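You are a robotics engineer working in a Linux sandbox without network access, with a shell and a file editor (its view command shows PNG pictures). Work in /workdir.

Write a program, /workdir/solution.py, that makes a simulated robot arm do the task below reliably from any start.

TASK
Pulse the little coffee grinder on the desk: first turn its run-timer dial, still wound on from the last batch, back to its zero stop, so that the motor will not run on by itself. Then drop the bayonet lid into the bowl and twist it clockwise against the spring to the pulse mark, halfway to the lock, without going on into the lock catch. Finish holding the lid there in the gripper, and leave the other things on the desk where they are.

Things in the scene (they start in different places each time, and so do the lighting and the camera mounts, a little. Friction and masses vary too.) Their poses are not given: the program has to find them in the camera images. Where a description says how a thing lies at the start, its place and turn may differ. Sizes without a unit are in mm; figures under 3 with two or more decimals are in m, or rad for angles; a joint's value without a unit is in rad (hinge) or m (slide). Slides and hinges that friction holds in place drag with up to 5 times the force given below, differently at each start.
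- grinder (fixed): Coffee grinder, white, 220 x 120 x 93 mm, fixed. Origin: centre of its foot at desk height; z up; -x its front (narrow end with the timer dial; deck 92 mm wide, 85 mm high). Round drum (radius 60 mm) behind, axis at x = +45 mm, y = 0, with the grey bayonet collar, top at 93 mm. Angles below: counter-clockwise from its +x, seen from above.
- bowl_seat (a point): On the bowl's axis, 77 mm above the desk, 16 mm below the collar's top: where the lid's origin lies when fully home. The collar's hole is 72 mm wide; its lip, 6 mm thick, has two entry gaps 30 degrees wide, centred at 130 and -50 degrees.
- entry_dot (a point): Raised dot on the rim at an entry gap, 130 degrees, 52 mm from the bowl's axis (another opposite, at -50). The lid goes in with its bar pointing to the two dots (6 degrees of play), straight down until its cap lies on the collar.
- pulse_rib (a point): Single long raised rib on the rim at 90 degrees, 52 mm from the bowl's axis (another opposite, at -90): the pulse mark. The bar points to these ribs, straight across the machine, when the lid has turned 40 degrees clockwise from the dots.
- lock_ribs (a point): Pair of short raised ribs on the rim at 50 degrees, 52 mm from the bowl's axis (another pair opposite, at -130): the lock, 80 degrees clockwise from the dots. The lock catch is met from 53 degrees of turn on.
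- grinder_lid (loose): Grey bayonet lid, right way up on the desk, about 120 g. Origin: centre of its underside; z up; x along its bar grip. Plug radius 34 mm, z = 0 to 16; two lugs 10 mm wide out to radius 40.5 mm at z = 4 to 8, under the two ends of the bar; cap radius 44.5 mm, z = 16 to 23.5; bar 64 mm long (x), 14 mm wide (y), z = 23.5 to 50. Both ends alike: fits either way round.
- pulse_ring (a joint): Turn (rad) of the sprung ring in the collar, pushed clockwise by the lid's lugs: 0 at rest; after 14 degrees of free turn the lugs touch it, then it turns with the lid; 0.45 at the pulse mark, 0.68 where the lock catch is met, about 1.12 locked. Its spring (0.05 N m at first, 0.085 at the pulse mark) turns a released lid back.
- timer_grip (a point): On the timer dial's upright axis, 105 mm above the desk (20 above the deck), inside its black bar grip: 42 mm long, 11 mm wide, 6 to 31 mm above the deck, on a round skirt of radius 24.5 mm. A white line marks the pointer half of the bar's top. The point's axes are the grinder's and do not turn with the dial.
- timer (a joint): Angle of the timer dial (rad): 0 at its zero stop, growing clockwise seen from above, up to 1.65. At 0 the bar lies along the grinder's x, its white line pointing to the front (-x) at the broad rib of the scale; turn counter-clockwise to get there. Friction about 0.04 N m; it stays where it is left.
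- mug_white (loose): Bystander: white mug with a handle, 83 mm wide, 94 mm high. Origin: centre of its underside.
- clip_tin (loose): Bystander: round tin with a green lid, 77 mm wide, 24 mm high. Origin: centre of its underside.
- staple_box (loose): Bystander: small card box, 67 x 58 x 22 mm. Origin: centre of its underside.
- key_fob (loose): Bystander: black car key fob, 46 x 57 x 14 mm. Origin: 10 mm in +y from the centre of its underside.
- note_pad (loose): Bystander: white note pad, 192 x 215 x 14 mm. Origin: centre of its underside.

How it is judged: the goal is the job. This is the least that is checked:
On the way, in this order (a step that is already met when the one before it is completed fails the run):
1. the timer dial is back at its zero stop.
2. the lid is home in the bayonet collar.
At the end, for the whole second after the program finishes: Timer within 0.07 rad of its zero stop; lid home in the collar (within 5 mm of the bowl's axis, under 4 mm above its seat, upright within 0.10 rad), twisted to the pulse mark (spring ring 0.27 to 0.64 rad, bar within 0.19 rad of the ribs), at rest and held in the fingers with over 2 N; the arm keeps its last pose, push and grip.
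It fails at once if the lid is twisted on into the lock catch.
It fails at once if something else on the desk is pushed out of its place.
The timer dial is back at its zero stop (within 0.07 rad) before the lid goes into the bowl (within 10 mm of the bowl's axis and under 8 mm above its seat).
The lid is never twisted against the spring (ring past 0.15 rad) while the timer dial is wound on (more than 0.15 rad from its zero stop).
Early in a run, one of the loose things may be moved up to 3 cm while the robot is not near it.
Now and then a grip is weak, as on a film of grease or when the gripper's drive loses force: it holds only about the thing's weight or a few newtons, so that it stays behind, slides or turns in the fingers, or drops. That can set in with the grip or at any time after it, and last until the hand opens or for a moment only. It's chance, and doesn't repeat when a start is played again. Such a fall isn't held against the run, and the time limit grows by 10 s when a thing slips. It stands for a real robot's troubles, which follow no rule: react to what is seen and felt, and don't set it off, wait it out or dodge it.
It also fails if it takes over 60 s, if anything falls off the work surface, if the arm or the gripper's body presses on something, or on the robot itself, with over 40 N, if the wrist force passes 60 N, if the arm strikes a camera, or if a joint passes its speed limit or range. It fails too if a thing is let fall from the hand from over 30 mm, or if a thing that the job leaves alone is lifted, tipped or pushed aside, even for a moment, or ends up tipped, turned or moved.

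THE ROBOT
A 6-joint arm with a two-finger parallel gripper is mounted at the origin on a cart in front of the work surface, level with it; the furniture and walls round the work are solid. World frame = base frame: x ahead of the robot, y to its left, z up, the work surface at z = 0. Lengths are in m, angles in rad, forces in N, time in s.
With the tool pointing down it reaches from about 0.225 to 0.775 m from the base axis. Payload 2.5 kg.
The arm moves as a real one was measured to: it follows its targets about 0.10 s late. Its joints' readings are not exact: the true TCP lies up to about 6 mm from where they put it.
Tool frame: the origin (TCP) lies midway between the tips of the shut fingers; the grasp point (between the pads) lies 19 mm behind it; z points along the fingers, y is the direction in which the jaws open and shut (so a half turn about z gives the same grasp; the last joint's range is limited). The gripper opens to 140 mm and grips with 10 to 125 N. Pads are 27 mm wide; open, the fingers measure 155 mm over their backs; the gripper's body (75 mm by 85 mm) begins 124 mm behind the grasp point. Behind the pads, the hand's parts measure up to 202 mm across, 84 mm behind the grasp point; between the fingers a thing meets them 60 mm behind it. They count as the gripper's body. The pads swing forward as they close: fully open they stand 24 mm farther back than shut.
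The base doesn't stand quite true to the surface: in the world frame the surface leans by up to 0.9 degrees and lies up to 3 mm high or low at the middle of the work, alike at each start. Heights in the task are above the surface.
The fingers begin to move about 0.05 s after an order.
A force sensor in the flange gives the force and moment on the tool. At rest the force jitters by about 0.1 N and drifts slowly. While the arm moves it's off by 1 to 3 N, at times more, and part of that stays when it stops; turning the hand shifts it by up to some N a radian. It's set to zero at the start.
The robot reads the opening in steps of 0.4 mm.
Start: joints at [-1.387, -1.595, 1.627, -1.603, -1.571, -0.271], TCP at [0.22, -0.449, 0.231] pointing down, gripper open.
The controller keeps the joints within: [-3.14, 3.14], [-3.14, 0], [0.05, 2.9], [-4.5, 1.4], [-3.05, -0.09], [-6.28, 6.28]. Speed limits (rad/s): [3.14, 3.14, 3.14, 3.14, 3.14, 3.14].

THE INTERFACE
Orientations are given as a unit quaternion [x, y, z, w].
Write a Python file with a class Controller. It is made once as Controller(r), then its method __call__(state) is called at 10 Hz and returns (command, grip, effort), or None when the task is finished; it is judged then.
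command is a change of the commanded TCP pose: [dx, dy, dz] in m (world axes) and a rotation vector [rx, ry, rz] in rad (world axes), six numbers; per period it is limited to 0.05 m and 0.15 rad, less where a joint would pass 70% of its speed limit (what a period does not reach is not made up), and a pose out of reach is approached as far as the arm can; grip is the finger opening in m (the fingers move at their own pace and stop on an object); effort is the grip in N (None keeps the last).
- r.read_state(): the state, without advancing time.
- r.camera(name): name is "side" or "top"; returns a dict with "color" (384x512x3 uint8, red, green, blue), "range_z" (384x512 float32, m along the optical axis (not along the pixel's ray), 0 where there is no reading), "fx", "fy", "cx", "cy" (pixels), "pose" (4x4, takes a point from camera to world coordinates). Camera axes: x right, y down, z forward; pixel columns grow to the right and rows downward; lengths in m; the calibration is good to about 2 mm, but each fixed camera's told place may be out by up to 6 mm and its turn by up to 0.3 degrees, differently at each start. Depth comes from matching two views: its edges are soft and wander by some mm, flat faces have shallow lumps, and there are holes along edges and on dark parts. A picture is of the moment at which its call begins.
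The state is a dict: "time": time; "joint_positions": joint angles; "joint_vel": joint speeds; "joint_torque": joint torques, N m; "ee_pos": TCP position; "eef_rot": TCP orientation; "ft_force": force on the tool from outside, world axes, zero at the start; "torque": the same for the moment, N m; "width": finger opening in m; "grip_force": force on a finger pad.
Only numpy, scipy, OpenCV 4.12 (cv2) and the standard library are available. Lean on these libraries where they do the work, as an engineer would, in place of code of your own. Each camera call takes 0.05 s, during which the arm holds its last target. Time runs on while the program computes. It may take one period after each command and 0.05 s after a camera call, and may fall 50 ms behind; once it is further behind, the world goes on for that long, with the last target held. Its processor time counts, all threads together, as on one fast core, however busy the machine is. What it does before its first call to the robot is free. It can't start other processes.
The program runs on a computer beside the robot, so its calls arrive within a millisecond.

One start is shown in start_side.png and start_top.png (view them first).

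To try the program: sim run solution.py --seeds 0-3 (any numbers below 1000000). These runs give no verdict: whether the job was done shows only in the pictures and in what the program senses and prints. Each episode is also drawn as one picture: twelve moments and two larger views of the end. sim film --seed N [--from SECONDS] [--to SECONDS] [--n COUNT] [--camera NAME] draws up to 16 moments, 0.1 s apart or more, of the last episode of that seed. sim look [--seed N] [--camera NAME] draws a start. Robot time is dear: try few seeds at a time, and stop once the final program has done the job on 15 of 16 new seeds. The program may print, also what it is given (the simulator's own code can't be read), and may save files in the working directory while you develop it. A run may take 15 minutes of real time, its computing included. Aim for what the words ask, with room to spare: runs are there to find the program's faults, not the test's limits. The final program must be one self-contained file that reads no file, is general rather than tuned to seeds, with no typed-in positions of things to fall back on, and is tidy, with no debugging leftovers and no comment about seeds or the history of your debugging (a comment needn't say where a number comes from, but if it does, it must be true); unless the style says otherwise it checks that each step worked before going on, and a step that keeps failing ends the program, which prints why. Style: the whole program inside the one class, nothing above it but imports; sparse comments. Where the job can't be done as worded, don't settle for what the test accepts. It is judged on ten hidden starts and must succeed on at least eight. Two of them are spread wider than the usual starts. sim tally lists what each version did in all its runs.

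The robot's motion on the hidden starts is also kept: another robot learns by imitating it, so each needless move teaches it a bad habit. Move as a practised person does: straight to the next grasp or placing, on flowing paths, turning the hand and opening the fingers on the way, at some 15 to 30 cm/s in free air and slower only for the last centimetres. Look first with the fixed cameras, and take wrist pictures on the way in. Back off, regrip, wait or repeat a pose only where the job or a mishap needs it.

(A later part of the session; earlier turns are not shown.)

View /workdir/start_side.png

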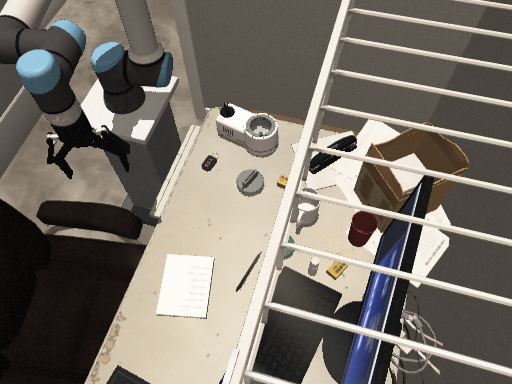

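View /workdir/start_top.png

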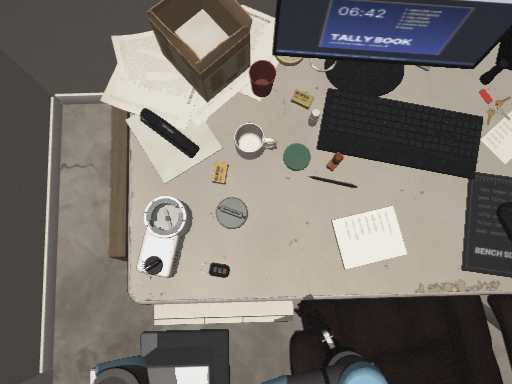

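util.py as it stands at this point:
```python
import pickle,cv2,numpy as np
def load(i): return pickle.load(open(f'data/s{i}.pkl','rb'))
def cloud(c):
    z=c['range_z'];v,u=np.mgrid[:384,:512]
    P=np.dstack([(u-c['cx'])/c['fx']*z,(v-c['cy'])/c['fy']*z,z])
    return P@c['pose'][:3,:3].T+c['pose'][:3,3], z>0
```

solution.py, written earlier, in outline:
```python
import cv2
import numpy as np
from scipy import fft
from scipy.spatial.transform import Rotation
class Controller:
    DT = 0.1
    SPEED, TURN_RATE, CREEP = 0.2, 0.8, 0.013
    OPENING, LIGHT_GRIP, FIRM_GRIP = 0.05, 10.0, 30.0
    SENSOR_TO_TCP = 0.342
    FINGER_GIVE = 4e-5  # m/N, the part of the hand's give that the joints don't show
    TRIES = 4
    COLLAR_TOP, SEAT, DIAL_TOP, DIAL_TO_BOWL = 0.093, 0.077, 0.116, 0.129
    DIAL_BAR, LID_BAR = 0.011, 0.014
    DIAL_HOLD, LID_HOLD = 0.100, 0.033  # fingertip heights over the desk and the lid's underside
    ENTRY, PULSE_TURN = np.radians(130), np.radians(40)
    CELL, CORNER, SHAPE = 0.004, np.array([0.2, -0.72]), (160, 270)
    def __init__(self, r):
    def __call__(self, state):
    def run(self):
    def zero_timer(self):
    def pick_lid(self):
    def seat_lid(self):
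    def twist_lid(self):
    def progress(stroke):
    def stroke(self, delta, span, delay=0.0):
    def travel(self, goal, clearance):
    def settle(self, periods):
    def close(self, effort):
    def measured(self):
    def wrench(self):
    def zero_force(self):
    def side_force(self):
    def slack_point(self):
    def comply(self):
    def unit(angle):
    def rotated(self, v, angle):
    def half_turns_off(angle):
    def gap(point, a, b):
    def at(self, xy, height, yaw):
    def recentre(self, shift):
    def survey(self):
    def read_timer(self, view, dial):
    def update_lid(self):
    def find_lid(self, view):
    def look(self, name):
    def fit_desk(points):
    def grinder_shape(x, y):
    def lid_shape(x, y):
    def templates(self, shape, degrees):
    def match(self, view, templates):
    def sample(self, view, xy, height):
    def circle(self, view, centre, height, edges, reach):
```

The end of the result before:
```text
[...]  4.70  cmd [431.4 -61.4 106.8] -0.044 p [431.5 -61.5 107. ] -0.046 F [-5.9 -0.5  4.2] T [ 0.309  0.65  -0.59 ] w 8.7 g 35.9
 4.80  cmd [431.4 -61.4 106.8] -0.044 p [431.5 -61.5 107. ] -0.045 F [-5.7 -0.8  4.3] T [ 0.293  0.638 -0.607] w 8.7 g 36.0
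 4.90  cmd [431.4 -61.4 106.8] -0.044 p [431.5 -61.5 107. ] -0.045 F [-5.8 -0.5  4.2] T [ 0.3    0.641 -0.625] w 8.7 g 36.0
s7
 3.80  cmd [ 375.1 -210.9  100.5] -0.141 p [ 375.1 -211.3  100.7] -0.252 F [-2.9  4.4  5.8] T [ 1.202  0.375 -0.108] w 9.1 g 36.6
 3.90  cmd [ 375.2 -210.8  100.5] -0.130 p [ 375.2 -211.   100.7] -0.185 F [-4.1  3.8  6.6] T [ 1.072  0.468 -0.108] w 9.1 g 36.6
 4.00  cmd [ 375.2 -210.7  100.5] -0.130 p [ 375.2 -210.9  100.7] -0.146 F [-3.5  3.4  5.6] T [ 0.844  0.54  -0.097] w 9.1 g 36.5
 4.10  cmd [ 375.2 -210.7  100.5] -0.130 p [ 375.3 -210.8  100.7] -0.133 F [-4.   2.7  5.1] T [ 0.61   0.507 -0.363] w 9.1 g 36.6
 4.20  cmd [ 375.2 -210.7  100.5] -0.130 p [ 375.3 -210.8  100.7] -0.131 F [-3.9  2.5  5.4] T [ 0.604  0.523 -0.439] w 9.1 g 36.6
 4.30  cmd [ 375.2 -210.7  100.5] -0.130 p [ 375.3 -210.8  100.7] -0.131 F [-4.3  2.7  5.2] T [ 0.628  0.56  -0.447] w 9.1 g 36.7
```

```bash
cd /workdir; for i in 2 4 5; do echo s$i; grep -A4 pick_lid/close logs/s$i.txt | cut -c1-6,35-; echo; tail -18 logs/s$i.txt | cut -c1-6,35-; done; grep zero_timer logs/s5.txt | tail -26| cut -c1-6,35-; echo;  grep zero_timer logs/s0.txt | tail -30| cut -c1-6,35-; tail -16 logs/s0.txt | cut -c1-6,35-; ls pics
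```

```text
s2
 8.59  cmd [ 566.8 -342.9   32.2] 0.436 p [ 566.7 -342.9   32.3] 0.436 F [-0.7  3.1 -0.7] T [-0.019 -0.036 -0.009] w 49.9 g 0.0
 8.69  cmd [ 566.8 -342.9   32.2] 0.436 p [ 566.8 -342.9   32.2] 0.436 F [-1.   3.  -0.5] T [-0.023 -0.037  0.01 ] w 40.1 g 0.0
 8.79  cmd [ 566.8 -342.9   32.2] 0.436 p [ 566.8 -342.8   32.2] 0.436 F [-1.1  3.5 -0.4] T [ 0.064  0.047 -0.004] w 15.1 g 0.0
 8.89  cmd [ 566.8 -342.9   37.1] 0.436 p [ 566.9 -343.    32.4] 0.436 F [-0.6  3.   1.4] T [-0.101 -0.113 -0.009] w 12.1 g 31.4
 8.99  cmd [ 566.8 -342.9   50. ] 0.436 p [ 566.7 -342.8   33.3] 0.436 F [-1.3  3.4 -1.8] T [-0.008 -0.015 -0.015] w 12.1 g 31.2
 9.09  cmd [ 566.8 -342.9   68.3] 0.436 p [ 566.5 -342.6   39.3] 0.436 F [-1.   2.9 -3.1] T [-0.012 -0.016  0.001] w 12.1 g 31.2
 9.19  cmd [ 566.8 -342.5   89.2] 0.434 p [ 566.6 -342.7   52.5] 0.436 F [-0.1  3.7 -3.7] T [-0.018 -0.029 -0.006] w 12.1 g 31.2

10.59  cmd [558.1 -94.6 145.2] -0.861 p [ 559.5 -131.5  145.1] -0.667 F [ 0.2  1.1 -1.8] T [ 0.028 -0.005 -0.003] w 12.1 g 31.2
10.69  cmd [557.5 -78.2 145.2] -0.947 p [ 558.8 -111.4  145.1] -0.773 F [ 1.4  2.3 -1.5] T [ 0.051 -0.014 -0.015] w 12.1 g 31.2
10.79  cmd [557.1 -64.6 145.2] -1.018 p [558.1 -93.  145.1] -0.868 F [ 0.2  0.3 -1.6] T [ 0.063 -0.014  0.01 ] w 12.1 g 31.2
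10.89  cmd [556.7 -54.3 145.2] -1.072 p [557.5 -77.  145.1] -0.952 F [-0.   0.6 -0.3] T [ 0.067 -0.002  0.008] w 12.1 g 31.2
10.99  cmd [556.5 -47.7 144.9] -1.106 p [557.1 -63.9 145.1] -1.020 F [ 0.6  0.4 -1.7] T [ 0.083 -0.012 -0.001] w 12.1 g 31.2
11.09  cmd [556.4 -45.3 143.2] -1.119 p [556.7 -54.  145.1] -1.072 F [-0.4  0.7 -1.3] T [ 0.075  0.003 -0.012] w 12.1 g 31.2
11.19  cmd [556.4 -45.3 140.3] -1.119 p [556.5 -48.  144.5] -1.103 F [-0.2  0.4 -0.9] T [ 0.086 -0.014  0.003] w 12.1 g 31.2
11.29  cmd [556.4 -45.3 137. ] -1.119 p [556.4 -45.6 142.6] -1.116 F [-0.   0.8 -0.9] T [ 0.049 -0.008  0.004] w 12.1 g 31.2
11.39  cmd [556.4 -45.3 134.1] -1.119 p [556.4 -45.3 139.8] -1.118 F [-0.3 -0.  -1.3] T [ 0.014 -0.011  0.   ] w 12.1 g 31.2
11.49  cmd [556.4 -45.3 132.3] -1.119 p [556.3 -45.3 136.6] -1.119 F [-0.   0.2 -1.6] T [ 0.012 -0.005  0.002] w 12.1 g 31.2
11.59  cmd [556.4 -45.3 132. ] -1.119 p [556.3 -45.3 133.9] -1.119 F [ 0.3  0.8 -1.7] T [ 0.01   0.007 -0.   ] w 12.1 g 31.2
11.69  cmd [556.4 -45.3 132. ] -1.119 p [556.3 -45.3 132.3] -1.119 F [ 0.1  0.2 -1.5] T [ 0.008  0.02  -0.002] w 12.1 g 31.2
11.79  cmd [556.4 -45.3 130.7] -1.119 p [556.3 -45.3 131.9] -1.119 F [0. 0. 0.] T [0. 0. 0.] w 12.1 g 31.2
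11.89  cmd [556.4 -45.3 129.4] -1.119 p [556.4 -45.3 131.6] -1.119 F [-0.1 -0.3 -0. ] T [-0.008 -0.002 -0.008] w 12.1 g 31.2
11.99  cmd [556.4 -45.3 128.1] -1.119 p [556.3 -45.3 130.4] -1.119 F [-0.3 -0.1  0.3] T [-0.001  0.005 -0.016] w 12.1 g 31.2
12.09  cmd [556.4 -45.3 126.8] -1.119 p [556.3 -45.3 129.1] -1.119 F [-0.2 -0.1 -0.3] T [-0.    -0.005 -0.008] w 12.1 g 31.2
12.19  cmd [556.4 -45.3 128.3] -1.119 p [556.6 -45.3 128.3] -1.119 F [-1.6  1.8 10.5] T [ 0.264  0.486 -0.048] w 12.1 g 32.1
12.29  cmd [556.4 -45.3 128.3] -1.119 p [556.8 -45.4 128.3] -1.119 F [-1.5  0.7  9.7] T [-0.12   0.451 -0.031] w 12.1 g 32.1
s4
 8.05  cmd [ 639.  -352.8   34. ] -0.873 p [ 638.9 -352.8   34. ] -0.873 F [ 1.5 -1.3  0.3] T [-0.026 -0.043  0.024] w 49.9 g 0.0
 8.15  cmd [ 639.  -352.8   34. ] -0.873 p [ 639.  -352.8   34. ] -0.873 F [ 1.2 -1.3  0.3] T [-0.028 -0.058  0.009] w 40.1 g 0.0
 8.25  cmd [ 639.  -352.8   34. ] -0.873 p [ 639.1 -352.8   34. ] -0.873 F [ 0.8 -2.5  1. ] T [-0.251  0.061  0.002] w 15.1 g 0.0
 8.35  cmd [ 639.  -352.8   38.9] -0.873 p [ 639.1 -352.9   34.2] -0.873 F [ 0.8 -1.4  1.8] T [-0.016  0.02   0.022] w 12.1 g 31.9
 8.45  cmd [ 639.  -352.8   51.8] -0.873 p [ 638.8 -352.7   35. ] -0.873 F [ 0.7 -1.4 -2. ] T [-0.013 -0.02   0.005] w 12.1 g 31.6
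 8.55  cmd [ 639.  -352.8   70.1] -0.873 p [ 638.7 -352.5   41. ] -0.873 F [ 0.6 -1.8 -3.2] T [-0.041 -0.053  0.014] w 12.1 g 31.6
 8.65  cmd [ 638.9 -352.1   91. ] -0.873 p [ 638.7 -352.6   54.2] -0.873 F [ 1.4 -1.9 -2.9] T [-0.034 -0.061  0.019] w 12.1 g 31.6

 9.25  cmd [ 620.3 -231.   147. ] -0.983 p [ 628.7 -283.7  146.4] -0.936 F [ 1.9 -3.  -1.3] T [-0.117 -0.053  0.022] w 11.7 g 36.5
 9.35  cmd [ 615.8 -201.4  147. ] -1.009 p [ 624.5 -256.4  146.9] -0.960 F [ 1.1 -1.8 -0.1] T [-0.082 -0.062  0.02 ] w 11.7 g 36.5
 9.45  cmd [ 611.4 -172.4  147. ] -1.035 p [ 620.1 -227.5  146.9] -0.986 F [ 1.4 -1.7 -1.2] T [-0.049 -0.062  0.021] w 11.7 g 36.5
 9.55  cmd [ 607.2 -145.2  147. ] -1.060 p [ 615.6 -198.1  147. ] -1.012 F [ 1.9 -1.4  0. ] T [-0.013 -0.046  0.018] w 11.7 g 36.5
 9.65  cmd [ 603.5 -121.1  147. ] -1.082 p [ 611.2 -169.5  147. ] -1.038 F [ 0.8 -2.1 -0.6] T [ 0.01  -0.046  0.018] w 11.7 g 36.5
 9.75  cmd [ 600.5 -101.2  147. ] -1.100 p [ 607.1 -142.8  147. ] -1.062 F [ 0.9 -1.1 -0.2] T [ 0.027 -0.022  0.013] w 11.7 g 36.5
 9.85  cmd [598.3 -86.9 147. ] -1.113 p [ 603.4 -119.3  147. ] -1.083 F [ 0.2 -2.1 -0.9] T [ 0.058 -0.009  0.027] w 11.7 g 36.5
 9.95  cmd [597.1 -79.3 145.9] -1.119 p [ 600.4 -100.3  147. ] -1.100 F [ 0.2 -1.8 -1.3] T [ 0.083 -0.018  0.01 ] w 11.7 g 36.5
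10.05  cmd [597.  -78.4 143.3] -1.120 p [598.3 -86.9 146.7] -1.112 F [-0.8 -0.6 -1.4] T [ 0.116 -0.002  0.001] w 11.7 g 36.5
10.15  cmd [597.  -78.4 140. ] -1.120 p [597.3 -80.1 145.4] -1.118 F [-0.  -0.7 -0.8] T [0.115 0.009 0.02 ] w 11.7 g 36.5
10.25  cmd [597.  -78.4 136.7] -1.120 p [597.  -78.5 142.8] -1.120 F [ 0.6 -0.7 -1. ] T [-0.007 -0.017  0.022] w 11.7 g 36.5
10.35  cmd [597.  -78.4 134.3] -1.120 p [596.9 -78.4 139.6] -1.120 F [ 0.5 -0.9 -1.4] T [-0.009 -0.008  0.022] w 11.7 g 36.5
10.45  cmd [597.  -78.4 133.3] -1.120 p [596.9 -78.4 136.4] -1.120 F [ 0.2 -0.9 -1. ] T [ 0.    -0.008  0.004] w 11.7 g 36.5
10.55  cmd [597.  -78.4 133.3] -1.120 p [596.8 -78.3 134.2] -1.120 F [ 0.4 -0.8 -1. ] T [-0.004 -0.013  0.014] w 11.7 g 36.5
10.65  cmd [597.  -78.4 132. ] -1.120 p [596.9 -78.4 133.3] -1.120 F [0. 0. 0.] T [0. 0. 0.] w 11.7 g 36.5
10.75  cmd [597.  -78.4 130.7] -1.120 p [596.9 -78.4 132.9] -1.120 F [0.  0.1 0.1] T [-0.003 -0.002  0.004] w 11.7 g 36.5
10.85  cmd [597.  -78.4 131.8] -1.120 p [597.  -78.3 131.8] -1.120 F [-0.4  2.3  3.2] T [0.677 0.105 0.012] w 11.7 g 36.8
10.95  cmd [597.  -78.4 131.8] -1.120 p [597.  -78.  131.4] -1.120 F [-0.3  2.9  3.8] T [0.86  0.122 0.005] w 11.7 g 36.8
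s5
 7.45  cmd [438.1  11.   30.5] 0.035 p [438.   11.   30.5] 0.035 F [-3.3 -3.2 -0.3] T [-0.207  0.231  0.175] w 49.9 g 0.0
 7.55  cmd [438.1  11.   30.5] 0.035 p [438.   11.   30.5] 0.035 F [-3.2 -2.9 -0.5] T [-0.211  0.225  0.169] w 40.1 g 0.0
 7.65  cmd [438.1  11.   30.5] 0.035 p [438.   11.   30.5] 0.035 F [-4.1 -7.4  2. ] T [-1.6    0.507  0.192] w 15.1 g 1.7
 7.75  cmd [438.1  11.   35.4] 0.035 p [438.2  11.   30.6] 0.035 F [-2.8 -3.3  1.6] T [-0.214  0.121  0.173] w 12.5 g 31.1
 7.85  cmd [438.1  11.   48.3] 0.035 p [437.8  11.1  31.6] 0.035 F [-3.2 -3.5 -3. ] T [-0.247  0.235  0.176] w 12.5 g 30.8
 7.95  cmd [438.1  11.   66.6] 0.035 p [437.7  11.1  37.8] 0.035 F [-2.8 -2.6 -3.6] T [-0.208  0.211  0.162] w 12.5 g 30.7
 8.05  cmd [438.2  10.6  87.5] 0.034 p [437.8  11.1  50.9] 0.035 F [-1.9 -2.6 -3.4] T [-0.24   0.2    0.165] w 12.5 g 30.8

 9.95  cmd [ 554.1 -396.6  143.5] -0.965 p [ 545.5 -366.3  143.4] -0.891 F [-2.4 -0.1 -2.2] T [-0.094  0.106  0.047] w 12.5 g 30.8
10.05  cmd [ 556.9 -406.7  143.3] -0.990 p [ 550.3 -383.5  143.3] -0.933 F [-1.8 -0.3 -0.9] T [-0.097  0.089  0.055] w 12.5 g 30.8
10.15  cmd [ 558.6 -412.3  141.7] -1.004 p [ 554.1 -397.1  143.2] -0.966 F [-1.2 -0.5 -1.5] T [-0.124  0.086  0.025] w 12.5 g 30.8
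10.25  cmd [ 558.9 -413.4  137.7] -1.006 p [ 556.8 -406.6  142.7] -0.990 F [-1.5 -1.1 -2.2] T [-0.127  0.106  0.049] w 12.5 g 30.8
10.35  cmd [ 558.9 -413.4  132.7] -1.006 p [ 558.3 -411.8  140.7] -1.002 F [-1.6 -0.1 -1.2] T [-0.11   0.068  0.031] w 12.5 g 30.8
10.45  cmd [ 558.9 -413.4  127.8] -1.006 p [ 558.7 -413.2  136.8] -1.006 F [-1.6  0.4 -1.4] T [-0.024  0.087  0.032] w 12.5 g 30.8
10.55  cmd [ 558.9 -413.4  123.9] -1.006 p [ 558.8 -413.3  132. ] -1.006 F [-1.3 -0.2 -1.4] T [-0.046  0.072  0.017] w 12.5 g 30.8
10.65  cmd [ 558.9 -413.4  122. ] -1.006 p [ 558.8 -413.3  127.3] -1.006 F [-1.3  0.  -1.8] T [-0.033  0.091  0.024] w 12.5 g 30.8
10.75  cmd [ 558.9 -413.4  122. ] -1.006 p [ 558.8 -413.3  123.8] -1.006 F [-1.  -0.2 -1.6] T [-0.034  0.093  0.024] w 12.5 g 30.8
10.85  cmd [ 558.9 -413.4  122. ] -1.006 p [ 558.7 -413.2  122. ] -1.006 F [-1.2 -0.1 -1.3] T [-0.011  0.082  0.019] w 12.5 g 30.8
10.95  cmd [ 558.9 -413.4  120.7] -1.006 p [ 558.8 -413.3  121.8] -1.006 F [0. 0. 0.] T [0. 0. 0.] w 12.5 g 30.8
11.05  cmd [ 558.9 -413.4  119.4] -1.006 p [ 558.8 -413.3  121.5] -1.006 F [ 0.2 -0.   0.3] T [-0.002  0.008 -0.005] w 12.5 g 30.8
11.15  cmd [ 558.9 -413.4  118.1] -1.006 p [ 558.8 -413.3  120.4] -1.006 F [ 0.1  0.  -0.6] T [-0.019  0.008 -0.014] w 12.5 g 30.8
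11.25  cmd [ 558.9 -413.4  116.8] -1.006 p [ 558.8 -413.3  119.1] -1.006 F [ 0.  -0.  -0.2] T [-0.012 -0.018 -0.037] w 12.5 g 30.8
11.35  cmd [ 558.9 -413.4  115.5] -1.006 p [ 558.8 -413.3  117.8] -1.006 F [ 0.3  0.  -0.5] T [-0.021  0.004 -0.017] w 12.5 g 30.8
11.45  cmd [ 558.9 -413.4  114.2] -1.006 p [ 558.9 -413.4  116.6] -1.006 F [ 0.9 -0.6  1.3] T [-0.264 -0.359 -0.02 ] w 12.5 g 30.9
11.55  cmd [ 558.9 -413.4  115.7] -1.006 p [ 559.2 -413.6  115.7] -1.006 F [ 2.6 -2.1  3.8] T [-0.665 -0.857 -0.012] w 12.5 g 31.2
11.65  cmd [ 558.9 -413.4  115.7] -1.006 p [ 559.3 -413.8  115.3] -1.006 F [ 3.6 -2.5  2.4] T [-0.925 -1.15  -0.02 ] w 12.5 g 31.0
 1.90  cmd [ 430.  -399.    92.2] -1.434 p [ 430.  -399.    92.2] -1.434 F [ 0.   0.1 -0. ] T [-0.021  0.009  0.005] w 40.1 g 0.0
 2.00  cmd [ 430.  -399.    92.2] -1.434 p [ 429.9 -399.    92.2] -1.434 F [-0.8 -0.2 -0. ] T [-0.004 -0.253 -0.023] w 15.1 g 1.2
 2.10  cmd [ 431.3 -398.5   92.2] -1.434 p [ 431.  -398.6   92.3] -1.433 F [ 7.9  2.5 -0.5] T [ 0.724 -2.435 -0.076] w 10.2 g 14.2
 2.20  cmd [ 431.3 -398.5   92.2] -1.434 p [ 431.1 -398.5   92.3] -1.433 F [4.5 1.8 0.3] T [ 0.482 -1.402 -0.059] w 10.2 g 14.2
 2.30  cmd [ 431.3 -398.4   92.2] -1.434 p [ 431.3 -398.5   92.3] -1.433 F [0.4 1.1 2.1] T [ 0.307  0.028 -0.052] w 10.2 g 14.4
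 2.40  cmd [ 431.3 -398.4   92.2] -1.419 p [ 431.3 -398.5   92.3] -1.434 F [-0.1  0.9  2.3] T [ 0.242  0.202 -0.021] w 10.2 g 14.4
 2.50  cmd [ 431.3 -398.4   92.2] -1.378 p [ 431.4 -398.5   92.4] -1.430 F [-0.3  1.5  3.7] T [ 0.397  0.315 -0.053] w 9.1 g 36.6
 2.60  cmd [ 431.4 -398.4   92.2] -1.314 p [ 431.4 -398.5   92.4] -1.410 F [0.2 1.  3.4] T [ 0.34   0.185 -0.071] w 9.1 g 36.6
 2.70  cmd [ 431.6 -398.4   92.2] -1.232 p [ 431.5 -398.4   92.4] -1.367 F [0.5 1.1 3.1] T [ 0.332  0.    -0.059] w 9.1 g 36.6
 2.80  cmd [ 431.8 -398.3   92.2] -1.133 p [ 431.6 -398.4   92.4] -1.301 F [0.7 1.1 2.9] T [ 0.349 -0.117 -0.074] w 9.1 g 36.6
 2.90  cmd [ 432.  -398.2   92.2] -1.024 p [ 431.8 -398.4   92.4] -1.218 F [0.8 1.  2.7] T [ 0.387 -0.138 -0.062] w 9.1 g 36.6
 3.00  cmd [ 432.2 -398.1   92.2] -0.906 p [ 432.  -398.3   92.4] -1.119 F [0.3 0.2 3. ] T [ 0.44  -0.139 -0.051] w 9.1 g 36.6
 3.10  cmd [ 432.5 -398.    92.2] -0.784 p [ 432.2 -398.2   92.4] -1.009 F [-0.8  1.3  3.4] T [ 0.504 -0.09  -0.019] w 9.1 g 36.6
 3.20  cmd [ 432.7 -397.8   92.2] -0.662 p [ 432.5 -398.    92.4] -0.891 F [-0.2  0.6  4. ] T [ 0.56  -0.046 -0.024] w 9.1 g 36.6
 3.30  cmd [ 432.9 -397.6   92.2] -0.543 p [ 432.7 -397.9   92.4] -0.770 F [-1.5  1.2  5. ] T [ 0.667 -0.012 -0.014] w 9.1 g 36.6
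 3.40  cmd [ 433.  -397.4   92.2] -0.431 p [ 432.9 -397.6   92.4] -0.649 F [-2.2  0.9  3.3] T [0.684 0.09  0.011] w 9.1 g 36.7
 3.50  cmd [ 433.2 -397.1   92.2] -0.329 p [ 433.1 -397.4   92.4] -0.531 F [-2.9  0.5  3.2] T [0.72  0.182 0.026] w 9.1 g 36.7
 3.60  cmd [ 433.2 -396.9   92.2] -0.242 p [ 433.2 -397.2   92.4] -0.421 F [-3.6  1.2  3.7] T [0.761 0.297 0.05 ] w 9.1 g 36.7
 3.70  cmd [ 433.3 -396.7   92.2] -0.173 p [ 433.3 -397.    92.4] -0.322 F [-3.   0.7  3.9] T [0.71  0.377 0.067] w 9.1 g 36.7
 3.80  cmd [ 433.3 -396.6   92.2] -0.126 p [ 433.4 -396.8   92.4] -0.238 F [-3.3 -0.7  3.8] T [0.641 0.419 0.081] w 9.1 g 36.7
 3.90  cmd [ 433.4 -396.5   92.2] -0.105 p [ 433.4 -396.6   92.4] -0.172 F [-3.7 -0.1  3.2] T [0.595 0.465 0.085] w 9.1 g 36.7
 4.00  cmd [ 433.4 -396.4   92.2] -0.104 p [ 433.4 -396.5   92.4] -0.129 F [-3.3 -1.   3.7] T [0.465 0.467 0.097] w 9.1 g 36.7
 4.10  cmd [ 433.4 -396.4   92.2] -0.104 p [ 433.4 -396.5   92.4] -0.109 F [-3.8 -1.4  3.9] T [0.376 0.452 0.104] w 9.1 g 36.6
 4.20  cmd [ 433.4 -396.4   92.2] -0.104 p [ 433.4 -396.4   92.4] -0.105 F [-3.8 -1.8  3.5] T [0.299 0.466 0.004] w 9.1 g 36.6
 4.30  cmd [ 433.4 -396.4   92.2] -0.104 p [ 433.4 -396.4   92.4] -0.104 F [-3.9 -1.8  3.5] T [ 0.29   0.447 -0.009] w 9.1 g 36.6
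 4.40  cmd [ 433.4 -396.4   92.2] -0.104 p [ 433.4 -396.4   92.4] -0.104 F [-3.6 -1.8  3.6] T [ 0.281  0.453 -0.013] w 9.1 g 36.6

 2.84  cmd [424.6 -44.3 108.3] -1.634 p [424.4 -44.2 115.2] -1.634 F [ 3.8 -2.  -0.4] T [-0.102 -0.107 -0.012] w 49.9 g 0.0
 2.94  cmd [424.6 -44.3 108.2] -1.634 p [424.4 -44.2 110.4] -1.634 F [ 4.5 -1.4  0.2] T [-0.083 -0.134  0.017] w 49.9 g 0.0
 3.04  cmd [424.6 -44.3 108.2] -1.634 p [424.5 -44.2 108.5] -1.634 F [ 3.9 -1.5  0.2] T [-0.081 -0.116 -0.01 ] w 49.9 g 0.0
 3.14  cmd [424.6 -44.3 108.2] -1.634 p [424.5 -44.3 108.2] -1.634 F [0. 0. 0.] T [0. 0. 0.] w 49.9 g 0.0
 3.24  cmd [424.6 -44.3 108.2] -1.634 p [424.6 -44.3 108.2] -1.634 F [-0.2  0.1 -0.1] T [-0.003 -0.026  0.015] w 40.1 g 0.0
 3.34  cmd [424.6 -44.3 108.2] -1.634 p [424.3 -44.3 108.2] -1.634 F [-22.1   1.4  18. ] T [0.853 7.555 0.152] w 15.9 g 11.0
 3.44  cmd [420.7 -44.  108.2] -1.634 p [423.  -44.2 108. ] -1.634 F [-19.4   2.   14.7] T [0.76  6.583 0.164] w 14.0 g 9.7
 3.54  cmd [420.8 -44.  108.2] -1.634 p [422.  -44.2 108. ] -1.634 F [-18.9   1.9  14.5] T [0.756 6.545 0.147] w 11.7 g 9.7
 3.64  cmd [420.5 -44.  108.2] -1.634 p [420.6 -44.  108.1] -1.634 F [-4.2 -0.5 -0.3] T [-0.097  1.301  0.063] w 10.2 g 9.7
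 3.74  cmd [420.5 -44.  108.2] -1.620 p [420.5 -44.  108.1] -1.634 F [-1.4 -0.5 -1.5] T [-0.11   0.35   0.068] w 10.2 g 9.7
 3.84  cmd [420.5 -44.  108.2] -1.580 p [420.5 -44.  108.2] -1.630 F [-0.7 -0.2  0.2] T [ 0.015  0.144 -0.044] w 8.7 g 35.9
 3.94  cmd [420.5 -44.  108.2] -1.518 p [420.5 -44.  108.2] -1.611 F [-0.4  0.5 -0.7] T [ 0.03  -0.125 -0.047] w 8.7 g 35.8
 4.04  cmd [420.8 -44.  108.2] -1.437 p [420.6 -44.  108.2] -1.569 F [ 0.7  0.5 -0.8] T [ 0.005 -0.475 -0.052] w 8.7 g 35.7
 4.14  cmd [421.  -44.  108.2] -1.341 p [420.8 -44.  108.2] -1.505 F [ 1.  0. -2.] T [ 0.049 -0.727 -0.055] w 8.7 g 35.7
 4.24  cmd [421.3 -43.9 108.2] -1.233 p [421.  -44.  108.2] -1.424 F [ 0.9  0.7 -1.3] T [ 0.117 -0.812 -0.05 ] w 8.7 g 35.7
 4.34  cmd [421.7 -43.8 108.2] -1.117 p [421.3 -43.9 108.2] -1.327 F [-0.4  1.3 -2.5] T [ 0.156 -0.833 -0.07 ] w 8.7 g 35.7
 4.44  cmd [422.  -43.7 108.2] -0.995 p [421.6 -43.8 108.2] -1.218 F [-0.7  1.7 -1.9] T [ 0.229 -0.838 -0.06 ] w 8.7 g 35.7
 4.54  cmd [422.3 -43.5 108.2] -0.873 p [422.  -43.7 108.2] -1.102 F [-1.5  3.2 -2.1] T [ 0.338 -0.808 -0.051] w 8.7 g 35.7
 4.64  cmd [422.6 -43.2 108.2] -0.752 p [422.3 -43.5 108.2] -0.981 F [-2.4  2.7 -1.8] T [ 0.445 -0.72  -0.052] w 8.7 g 35.7
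 4.74  cmd [422.9 -43.  108.2] -0.638 p [422.6 -43.3 108.2] -0.860 F [-4.3  2.4 -1.1] T [ 0.548 -0.576 -0.052] w 8.7 g 35.7
 4.84  cmd [423.1 -42.7 108.2] -0.532 p [422.9 -43.  108.2] -0.741 F [-5.8  2.9 -0.7] T [ 0.602 -0.458 -0.035] w 8.7 g 35.8
 4.94  cmd [423.3 -42.4 108.2] -0.440 p [423.1 -42.7 108.3] -0.628 F [-6.7  3.1 -0. ] T [ 0.648 -0.281 -0.028] w 8.7 g 35.8
 5.04  cmd [423.4 -42.2 108.2] -0.363 p [423.3 -42.5 108.2] -0.525 F [-8.2  2.  -0.2] T [ 0.646 -0.122 -0.028] w 8.7 g 35.8
 5.14  cmd [423.5 -41.9 108.2] -0.306 p [423.4 -42.2 108.2] -0.434 F [-10.3   1.5  -1.1] T [ 0.601  0.036 -0.019] w 8.7 g 35.9
 5.24  cmd [423.6 -41.7 108.2] -0.272 p [423.5 -42.  108.3] -0.360 F [-9.9  1.1  0.4] T [ 0.523  0.158 -0.009] w 8.7 g 35.9
 5.34  cmd [423.6 -41.6 108.2] -0.264 p [423.6 -41.8 108.2] -0.307 F [-10.8   1.    0.5] T [0.396 0.252 0.012] w 8.7 g 35.9
 5.44  cmd [423.6 -41.6 108.2] -0.264 p [423.6 -41.7 108.3] -0.276 F [-11.3   0.1   0.7] T [0.209 0.312 0.005] w 8.7 g 35.9
 5.54  cmd [423.6 -41.6 108.2] -0.264 p [423.6 -41.6 108.2] -0.267 F [-11.2  -0.4   0.2] T [ 0.118  0.361 -0.081] w 8.7 g 35.9
 5.64  cmd [423.6 -41.6 108.2] -0.264 p [423.6 -41.6 108.2] -0.265 F [-11.4  -0.2   0.3] T [ 0.088  0.37  -0.134] w 8.7 g 35.9
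 5.74  cmd [423.6 -41.6 108.2] -0.264 p [423.6 -41.6 108.3] -0.265 F [-11.1  -0.3   0.3] T [ 0.071  0.381 -0.117] w 8.7 g 35.9
15.96  cmd [545.2 -78.7 117.4] 1.975 p [545.3 -78.8 118.3] 1.974 F [ 0.7 -0.4 -0.9] T [-0.198 -0.314 -0.01 ] w 12.1 g 30.9
16.06  cmd [545.2 -78.7 117.4] 1.958 p [545.3 -78.8 118.1] 1.975 F [ 0.8 -0.5 -0.5] T [-0.204 -0.224 -0.005] w 12.1 g 31.0
16.16  cmd [545.2 -78.7 117.4] 1.914 p [545.3 -78.9 117.6] 1.970 F [-0.1 -1.   2.1] T [-0.331  0.007  0.033] w 12.1 g 31.2
16.26  cmd [545.2 -78.7 117.4] 1.847 p [545.3 -78.9 117.6] 1.948 F [-0.3 -1.2  2.6] T [-0.299  0.113  0.036] w 12.1 g 31.2
16.36  cmd [545.2 -78.7 117.4] 1.765 p [545.3 -78.9 117.6] 1.902 F [-0.6 -1.4  2.4] T [-0.285  0.137  0.04 ] w 12.1 g 31.2
16.46  cmd [545.2 -78.7 117.4] 1.673 p [545.3 -78.8 117.5] 1.835 F [-1.6 -0.2  3. ] T [0.07  0.176 0.027] w 12.1 g 31.2
16.56  cmd [545.2 -78.7 117.4] 1.578 p [545.3 -78.8 117.5] 1.753 F [-1.7 -0.4  1.9] T [-0.155  0.018  0.105] w 12.1 g 31.2
16.66  cmd [545.2 -78.7 117.4] 1.486 p [545.3 -78.9 117.5] 1.662 F [-3.1 -0.3  2.5] T [-0.358  0.279  0.118] w 12.1 g 31.2
16.76  cmd [545.2 -78.8 117.4] 1.404 p [545.3 -79.  117.5] 1.568 F [-4.   0.6  2.4] T [-0.33   0.391  0.114] w 12.1 g 31.2
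16.86  cmd [545.2 -78.8 117.4] 1.337 p [545.2 -78.9 117.5] 1.479 F [-4.2  1.   3.1] T [-0.145  0.483  0.113] w 12.1 g 31.3
16.96  cmd [545.1 -78.8 117.4] 1.293 p [545.2 -78.9 117.5] 1.399 F [-5.7  1.   2.8] T [-0.203  0.613  0.131] w 12.1 g 31.3
17.06  cmd [545.1 -78.8 117.4] 1.276 p [545.1 -78.9 117.5] 1.337 F [-5.5  1.7  3.4] T [-0.181  0.641  0.128] w 12.1 g 31.3
17.16  cmd [545.1 -78.8 117.4] 1.276 p [545.1 -78.9 117.5] 1.296 F [-6.   2.6  3.1] T [-0.119  0.59   0.142] w 12.1 g 31.3
17.26  cmd [545.1 -78.8 117.4] 1.276 p [545.1 -78.9 117.5] 1.280 F [-5.7  2.5  2.7] T [-0.074  0.521  0.138] w 12.1 g 31.3
17.36  cmd [545.1 -78.8 117.4] 1.276 p [545.1 -78.9 117.5] 1.277 F [-5.8  2.3  2.5] T [-0.099  0.5    0.129] w 12.1 g 31.3
17.46  cmd [545.1 -78.8 117.4] 1.276 p [545.1 -78.9 117.5] 1.277 F [-5.7  2.5  2.5] T [-0.094  0.503  0.138] w 12.1 g 31.3
all_side.png
all_top.png
film_13_11.png
film_14_11.png
film_22_0.png
film_22_1.png
film_22_2.png
film_22_3.png
film_22_4.png
film_22_5.png
film_22_6.png
film_22_7.png
h.png
z.png
```

```bash
cd /workdir; grep seat_lid logs/s4.txt | head -14 | cut -c1-6,35-; for i in 0 1 2 3 4 5 6 7; do grep -E 'seat|twist' logs/s$i.txt | awk '{printf "%s ",$NF}' | tr ' ' '\n' | sort -n | sed -n '1p;$p' | xargs; done
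cat > v.py <<'E'
from util import *; import solution
class R:
    def camera(s,n): return s.d[n][s.k]
r=R(); s=solution.Controller(r); np.set_printoptions(suppress=True)
def circ(view,centre,h,edges,mode):
    spokes=s.unit(np.radians(np.arange(0,360,5)))
    to=view['pose'][:2,3]-centre; near=spokes@to>0
    for step,n in ((.002,7),(.0004,4)):
        cs=centre+step*np.mgrid[-n:n+1,-n:n+1].reshape(2,-1).T
        e=[np.tanh(4*(s.sample(view,cs[:,None]+a*spokes,h)-s.sample(view,cs[:,None]+b*spokes,h))) for a,b in edges]
        sc=(np.mean(e,0) if mode==0 else e[1] if mode==1 else np.where(near,e[1],(e[0]+e[1])/2) if mode==2 else np.where(near,e[1],e[0])).mean(1)
        centre=cs[sc.argmax()]
    return centre,sc.max()
out=[]
for i in range(12):
    r.d=load(i);r.k=0;s.desks={};s.shifts={};s.survey();row=[]
    for mode in range(4):
        L=[]
        for n in('top','side'):
            v=s.look(n);m=s.match(v,s.lid_templates);c,sc=circ(v,m[1],.023,[(.0465,.043),(.039,.0425)],mode);L.append(c+s.shifts[n])
        row+=list((L[1]-L[0])*1e3)+list((L[0]-s.lid[:2])*1e3)+[sc]
    out.append(row)
np.set_printoptions(linewidth=200);print(np.round(out,1));print(np.median(out,0).round(1))
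E
python3 v.py
```

```text
 8.35  cmd [ 639.  -352.8   38.9] -0.873 p [ 639.1 -352.9   34.2] -0.873 F [ 0.8 -1.4  1.8] T [-0.016  0.02   0.022] w 12.1 g 31.9
 8.45  cmd [ 639.  -352.8   51.8] -0.873 p [ 638.8 -352.7   35. ] -0.873 F [ 0.7 -1.4 -2. ] T [-0.013 -0.02   0.005] w 12.1 g 31.6
 8.55  cmd [ 639.  -352.8   70.1] -0.873 p [ 638.7 -352.5   41. ] -0.873 F [ 0.6 -1.8 -3.2] T [-0.041 -0.053  0.014] w 12.1 g 31.6
 8.65  cmd [ 638.9 -352.1   91. ] -0.873 p [ 638.7 -352.6   54.2] -0.873 F [ 1.4 -1.9 -2.9] T [-0.034 -0.061  0.019] w 12.1 g 31.6
 8.75  cmd [ 637.7 -344.8  111.8] -0.880 p [ 638.9 -352.5   72.4] -0.873 F [ 1.2 -1.6 -2.8] T [-0.064 -0.055  0.009] w 12.1 g 31.6
 8.85  cmd [ 635.6 -330.7  129.9] -0.893 p [ 638.6 -350.5   93. ] -0.875 F [ 0.9 -1.7 -1.9] T [-0.164 -0.069  0.023] w 12.1 g 31.6
 8.95  cmd [ 632.6 -311.   142.5] -0.910 p [ 637.4 -342.4  113.2] -0.883 F [ 2.5 -1.9 -1.2] T [-0.189 -0.08   0.01 ] w 12.1 g 31.6
 9.05  cmd [ 628.9 -287.   147. ] -0.932 p [ 635.2 -327.9  130.4] -0.896 F [ 0.4 -2.5  0.3] T [-0.174 -0.081  0.028] w 13.6 g 8.9
 9.15  cmd [ 624.8 -260.   147. ] -0.956 p [ 632.3 -307.9  141.9] -0.914 F [ 1.6 -2.7  0.9] T [-0.138 -0.066  0.013] w 11.7 g 36.5
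 9.25  cmd [ 620.3 -231.   147. ] -0.983 p [ 628.7 -283.7  146.4] -0.936 F [ 1.9 -3.  -1.3] T [-0.117 -0.053  0.022] w 11.7 g 36.5
 9.35  cmd [ 615.8 -201.4  147. ] -1.009 p [ 624.5 -256.4  146.9] -0.960 F [ 1.1 -1.8 -0.1] T [-0.082 -0.062  0.02 ] w 11.7 g 36.5
 9.45  cmd [ 611.4 -172.4  147. ] -1.035 p [ 620.1 -227.5  146.9] -0.986 F [ 1.4 -1.7 -1.2] T [-0.049 -0.062  0.021] w 11.7 g 36.5
 9.55  cmd [ 607.2 -145.2  147. ] -1.060 p [ 615.6 -198.1  147. ] -1.012 F [ 1.9 -1.4  0. ] T [-0.013 -0.046  0.018] w 11.7 g 36.5
 9.65  cmd [ 603.5 -121.1  147. ] -1.082 p [ 611.2 -169.5  147. ] -1.038 F [ 0.8 -2.1 -0.6] T [ 0.01  -0.046  0.018] w 11.7 g 36.5
30.9 32.0
31.0 32.1
31.2 32.1
31.0 32.4
8.9 36.8
30.7 31.2
31.4 32.9
31.2 32.1
[[  0.8  -1.6   0.    0.    0.5   0.   -2.4   0.4   0.8   0.4  -0.4  -2.    0.8   0.8   0.5  -1.2  -1.2   1.2   1.2   0.7]
 [  4.4  -4.    0.    0.    0.5   4.   -3.2   0.4   0.    0.4   4.   -3.2   0.4   0.4   0.5   3.6  -2.    0.4   0.4   0.7]
 [  2.4   1.6   0.    0.    0.2   2.4   1.2   0.4   0.4   0.3   2.    1.6   0.4   0.    0.4   1.2   2.    0.8   0.    0.4]
 [  2.4  -1.6   0.    0.    0.4   1.6  -0.4   0.4   0.    0.5   1.6   0.4   0.4   0.    0.6   0.8   0.4   0.8   0.4   0.6]
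 [  4.   -4.4   0.    0.    0.5   3.2  -4.    0.4   0.    0.4   2.8  -3.6   0.8   0.    0.5   2.4  -3.2   1.2   0.    0.7]
 [  0.4  -2.    0.    0.    0.3 -17.2   9.2   0.    0.    0.2   0.4  -1.2   0.    0.    0.3   0.4  -2.    0.    0.4   0.4]
 [  0.8  -4.4   0.    0.    0.5   0.4  -4.    0.4  -0.4   0.5   0.   -3.6   0.8  -0.4   0.6  -0.4  -3.2   1.2  -0.4   0.7]
 [  0.   -5.6   0.    0.    0.4  -0.4  -4.8   0.    0.    0.4  -0.4  -4.4   0.    0.    0.6  -1.2  -4.    0.4   0.4   0.7]
 [  2.8  -4.    0.    0.    0.4   1.6  -2.4   0.4   0.    0.5   1.2  -2.8   0.4   0.4   0.5   0.4  -2.4   0.8   0.4   0.6]
 [  0.   -0.8   0.    0.    0.4  -0.8  -0.4   0.8   0.4   0.5  -1.2   0.4   0.8   0.4   0.5  -2.    0.4   1.2   0.8   0.6]
 [  8.8  -8.    0.    0.    0.3   4.   -5.2   0.   -0.4   0.3   3.2  -4.8   0.   -0.4   0.4   2.4  -3.6   0.   -0.8   0.5]
 [  1.6  -1.6   0.    0.    0.4   2.   -1.2   0.    0.    0.3   1.6  -0.8   0.    0.    0.4   1.2  -0.4   0.4   0.4   0.5]]
[ 2.  -3.   0.   0.   0.4  1.6 -2.4  0.4  0.   0.4  1.4 -2.4  0.4  0.   0.5  0.6 -2.   0.8  0.4  0.6]
```

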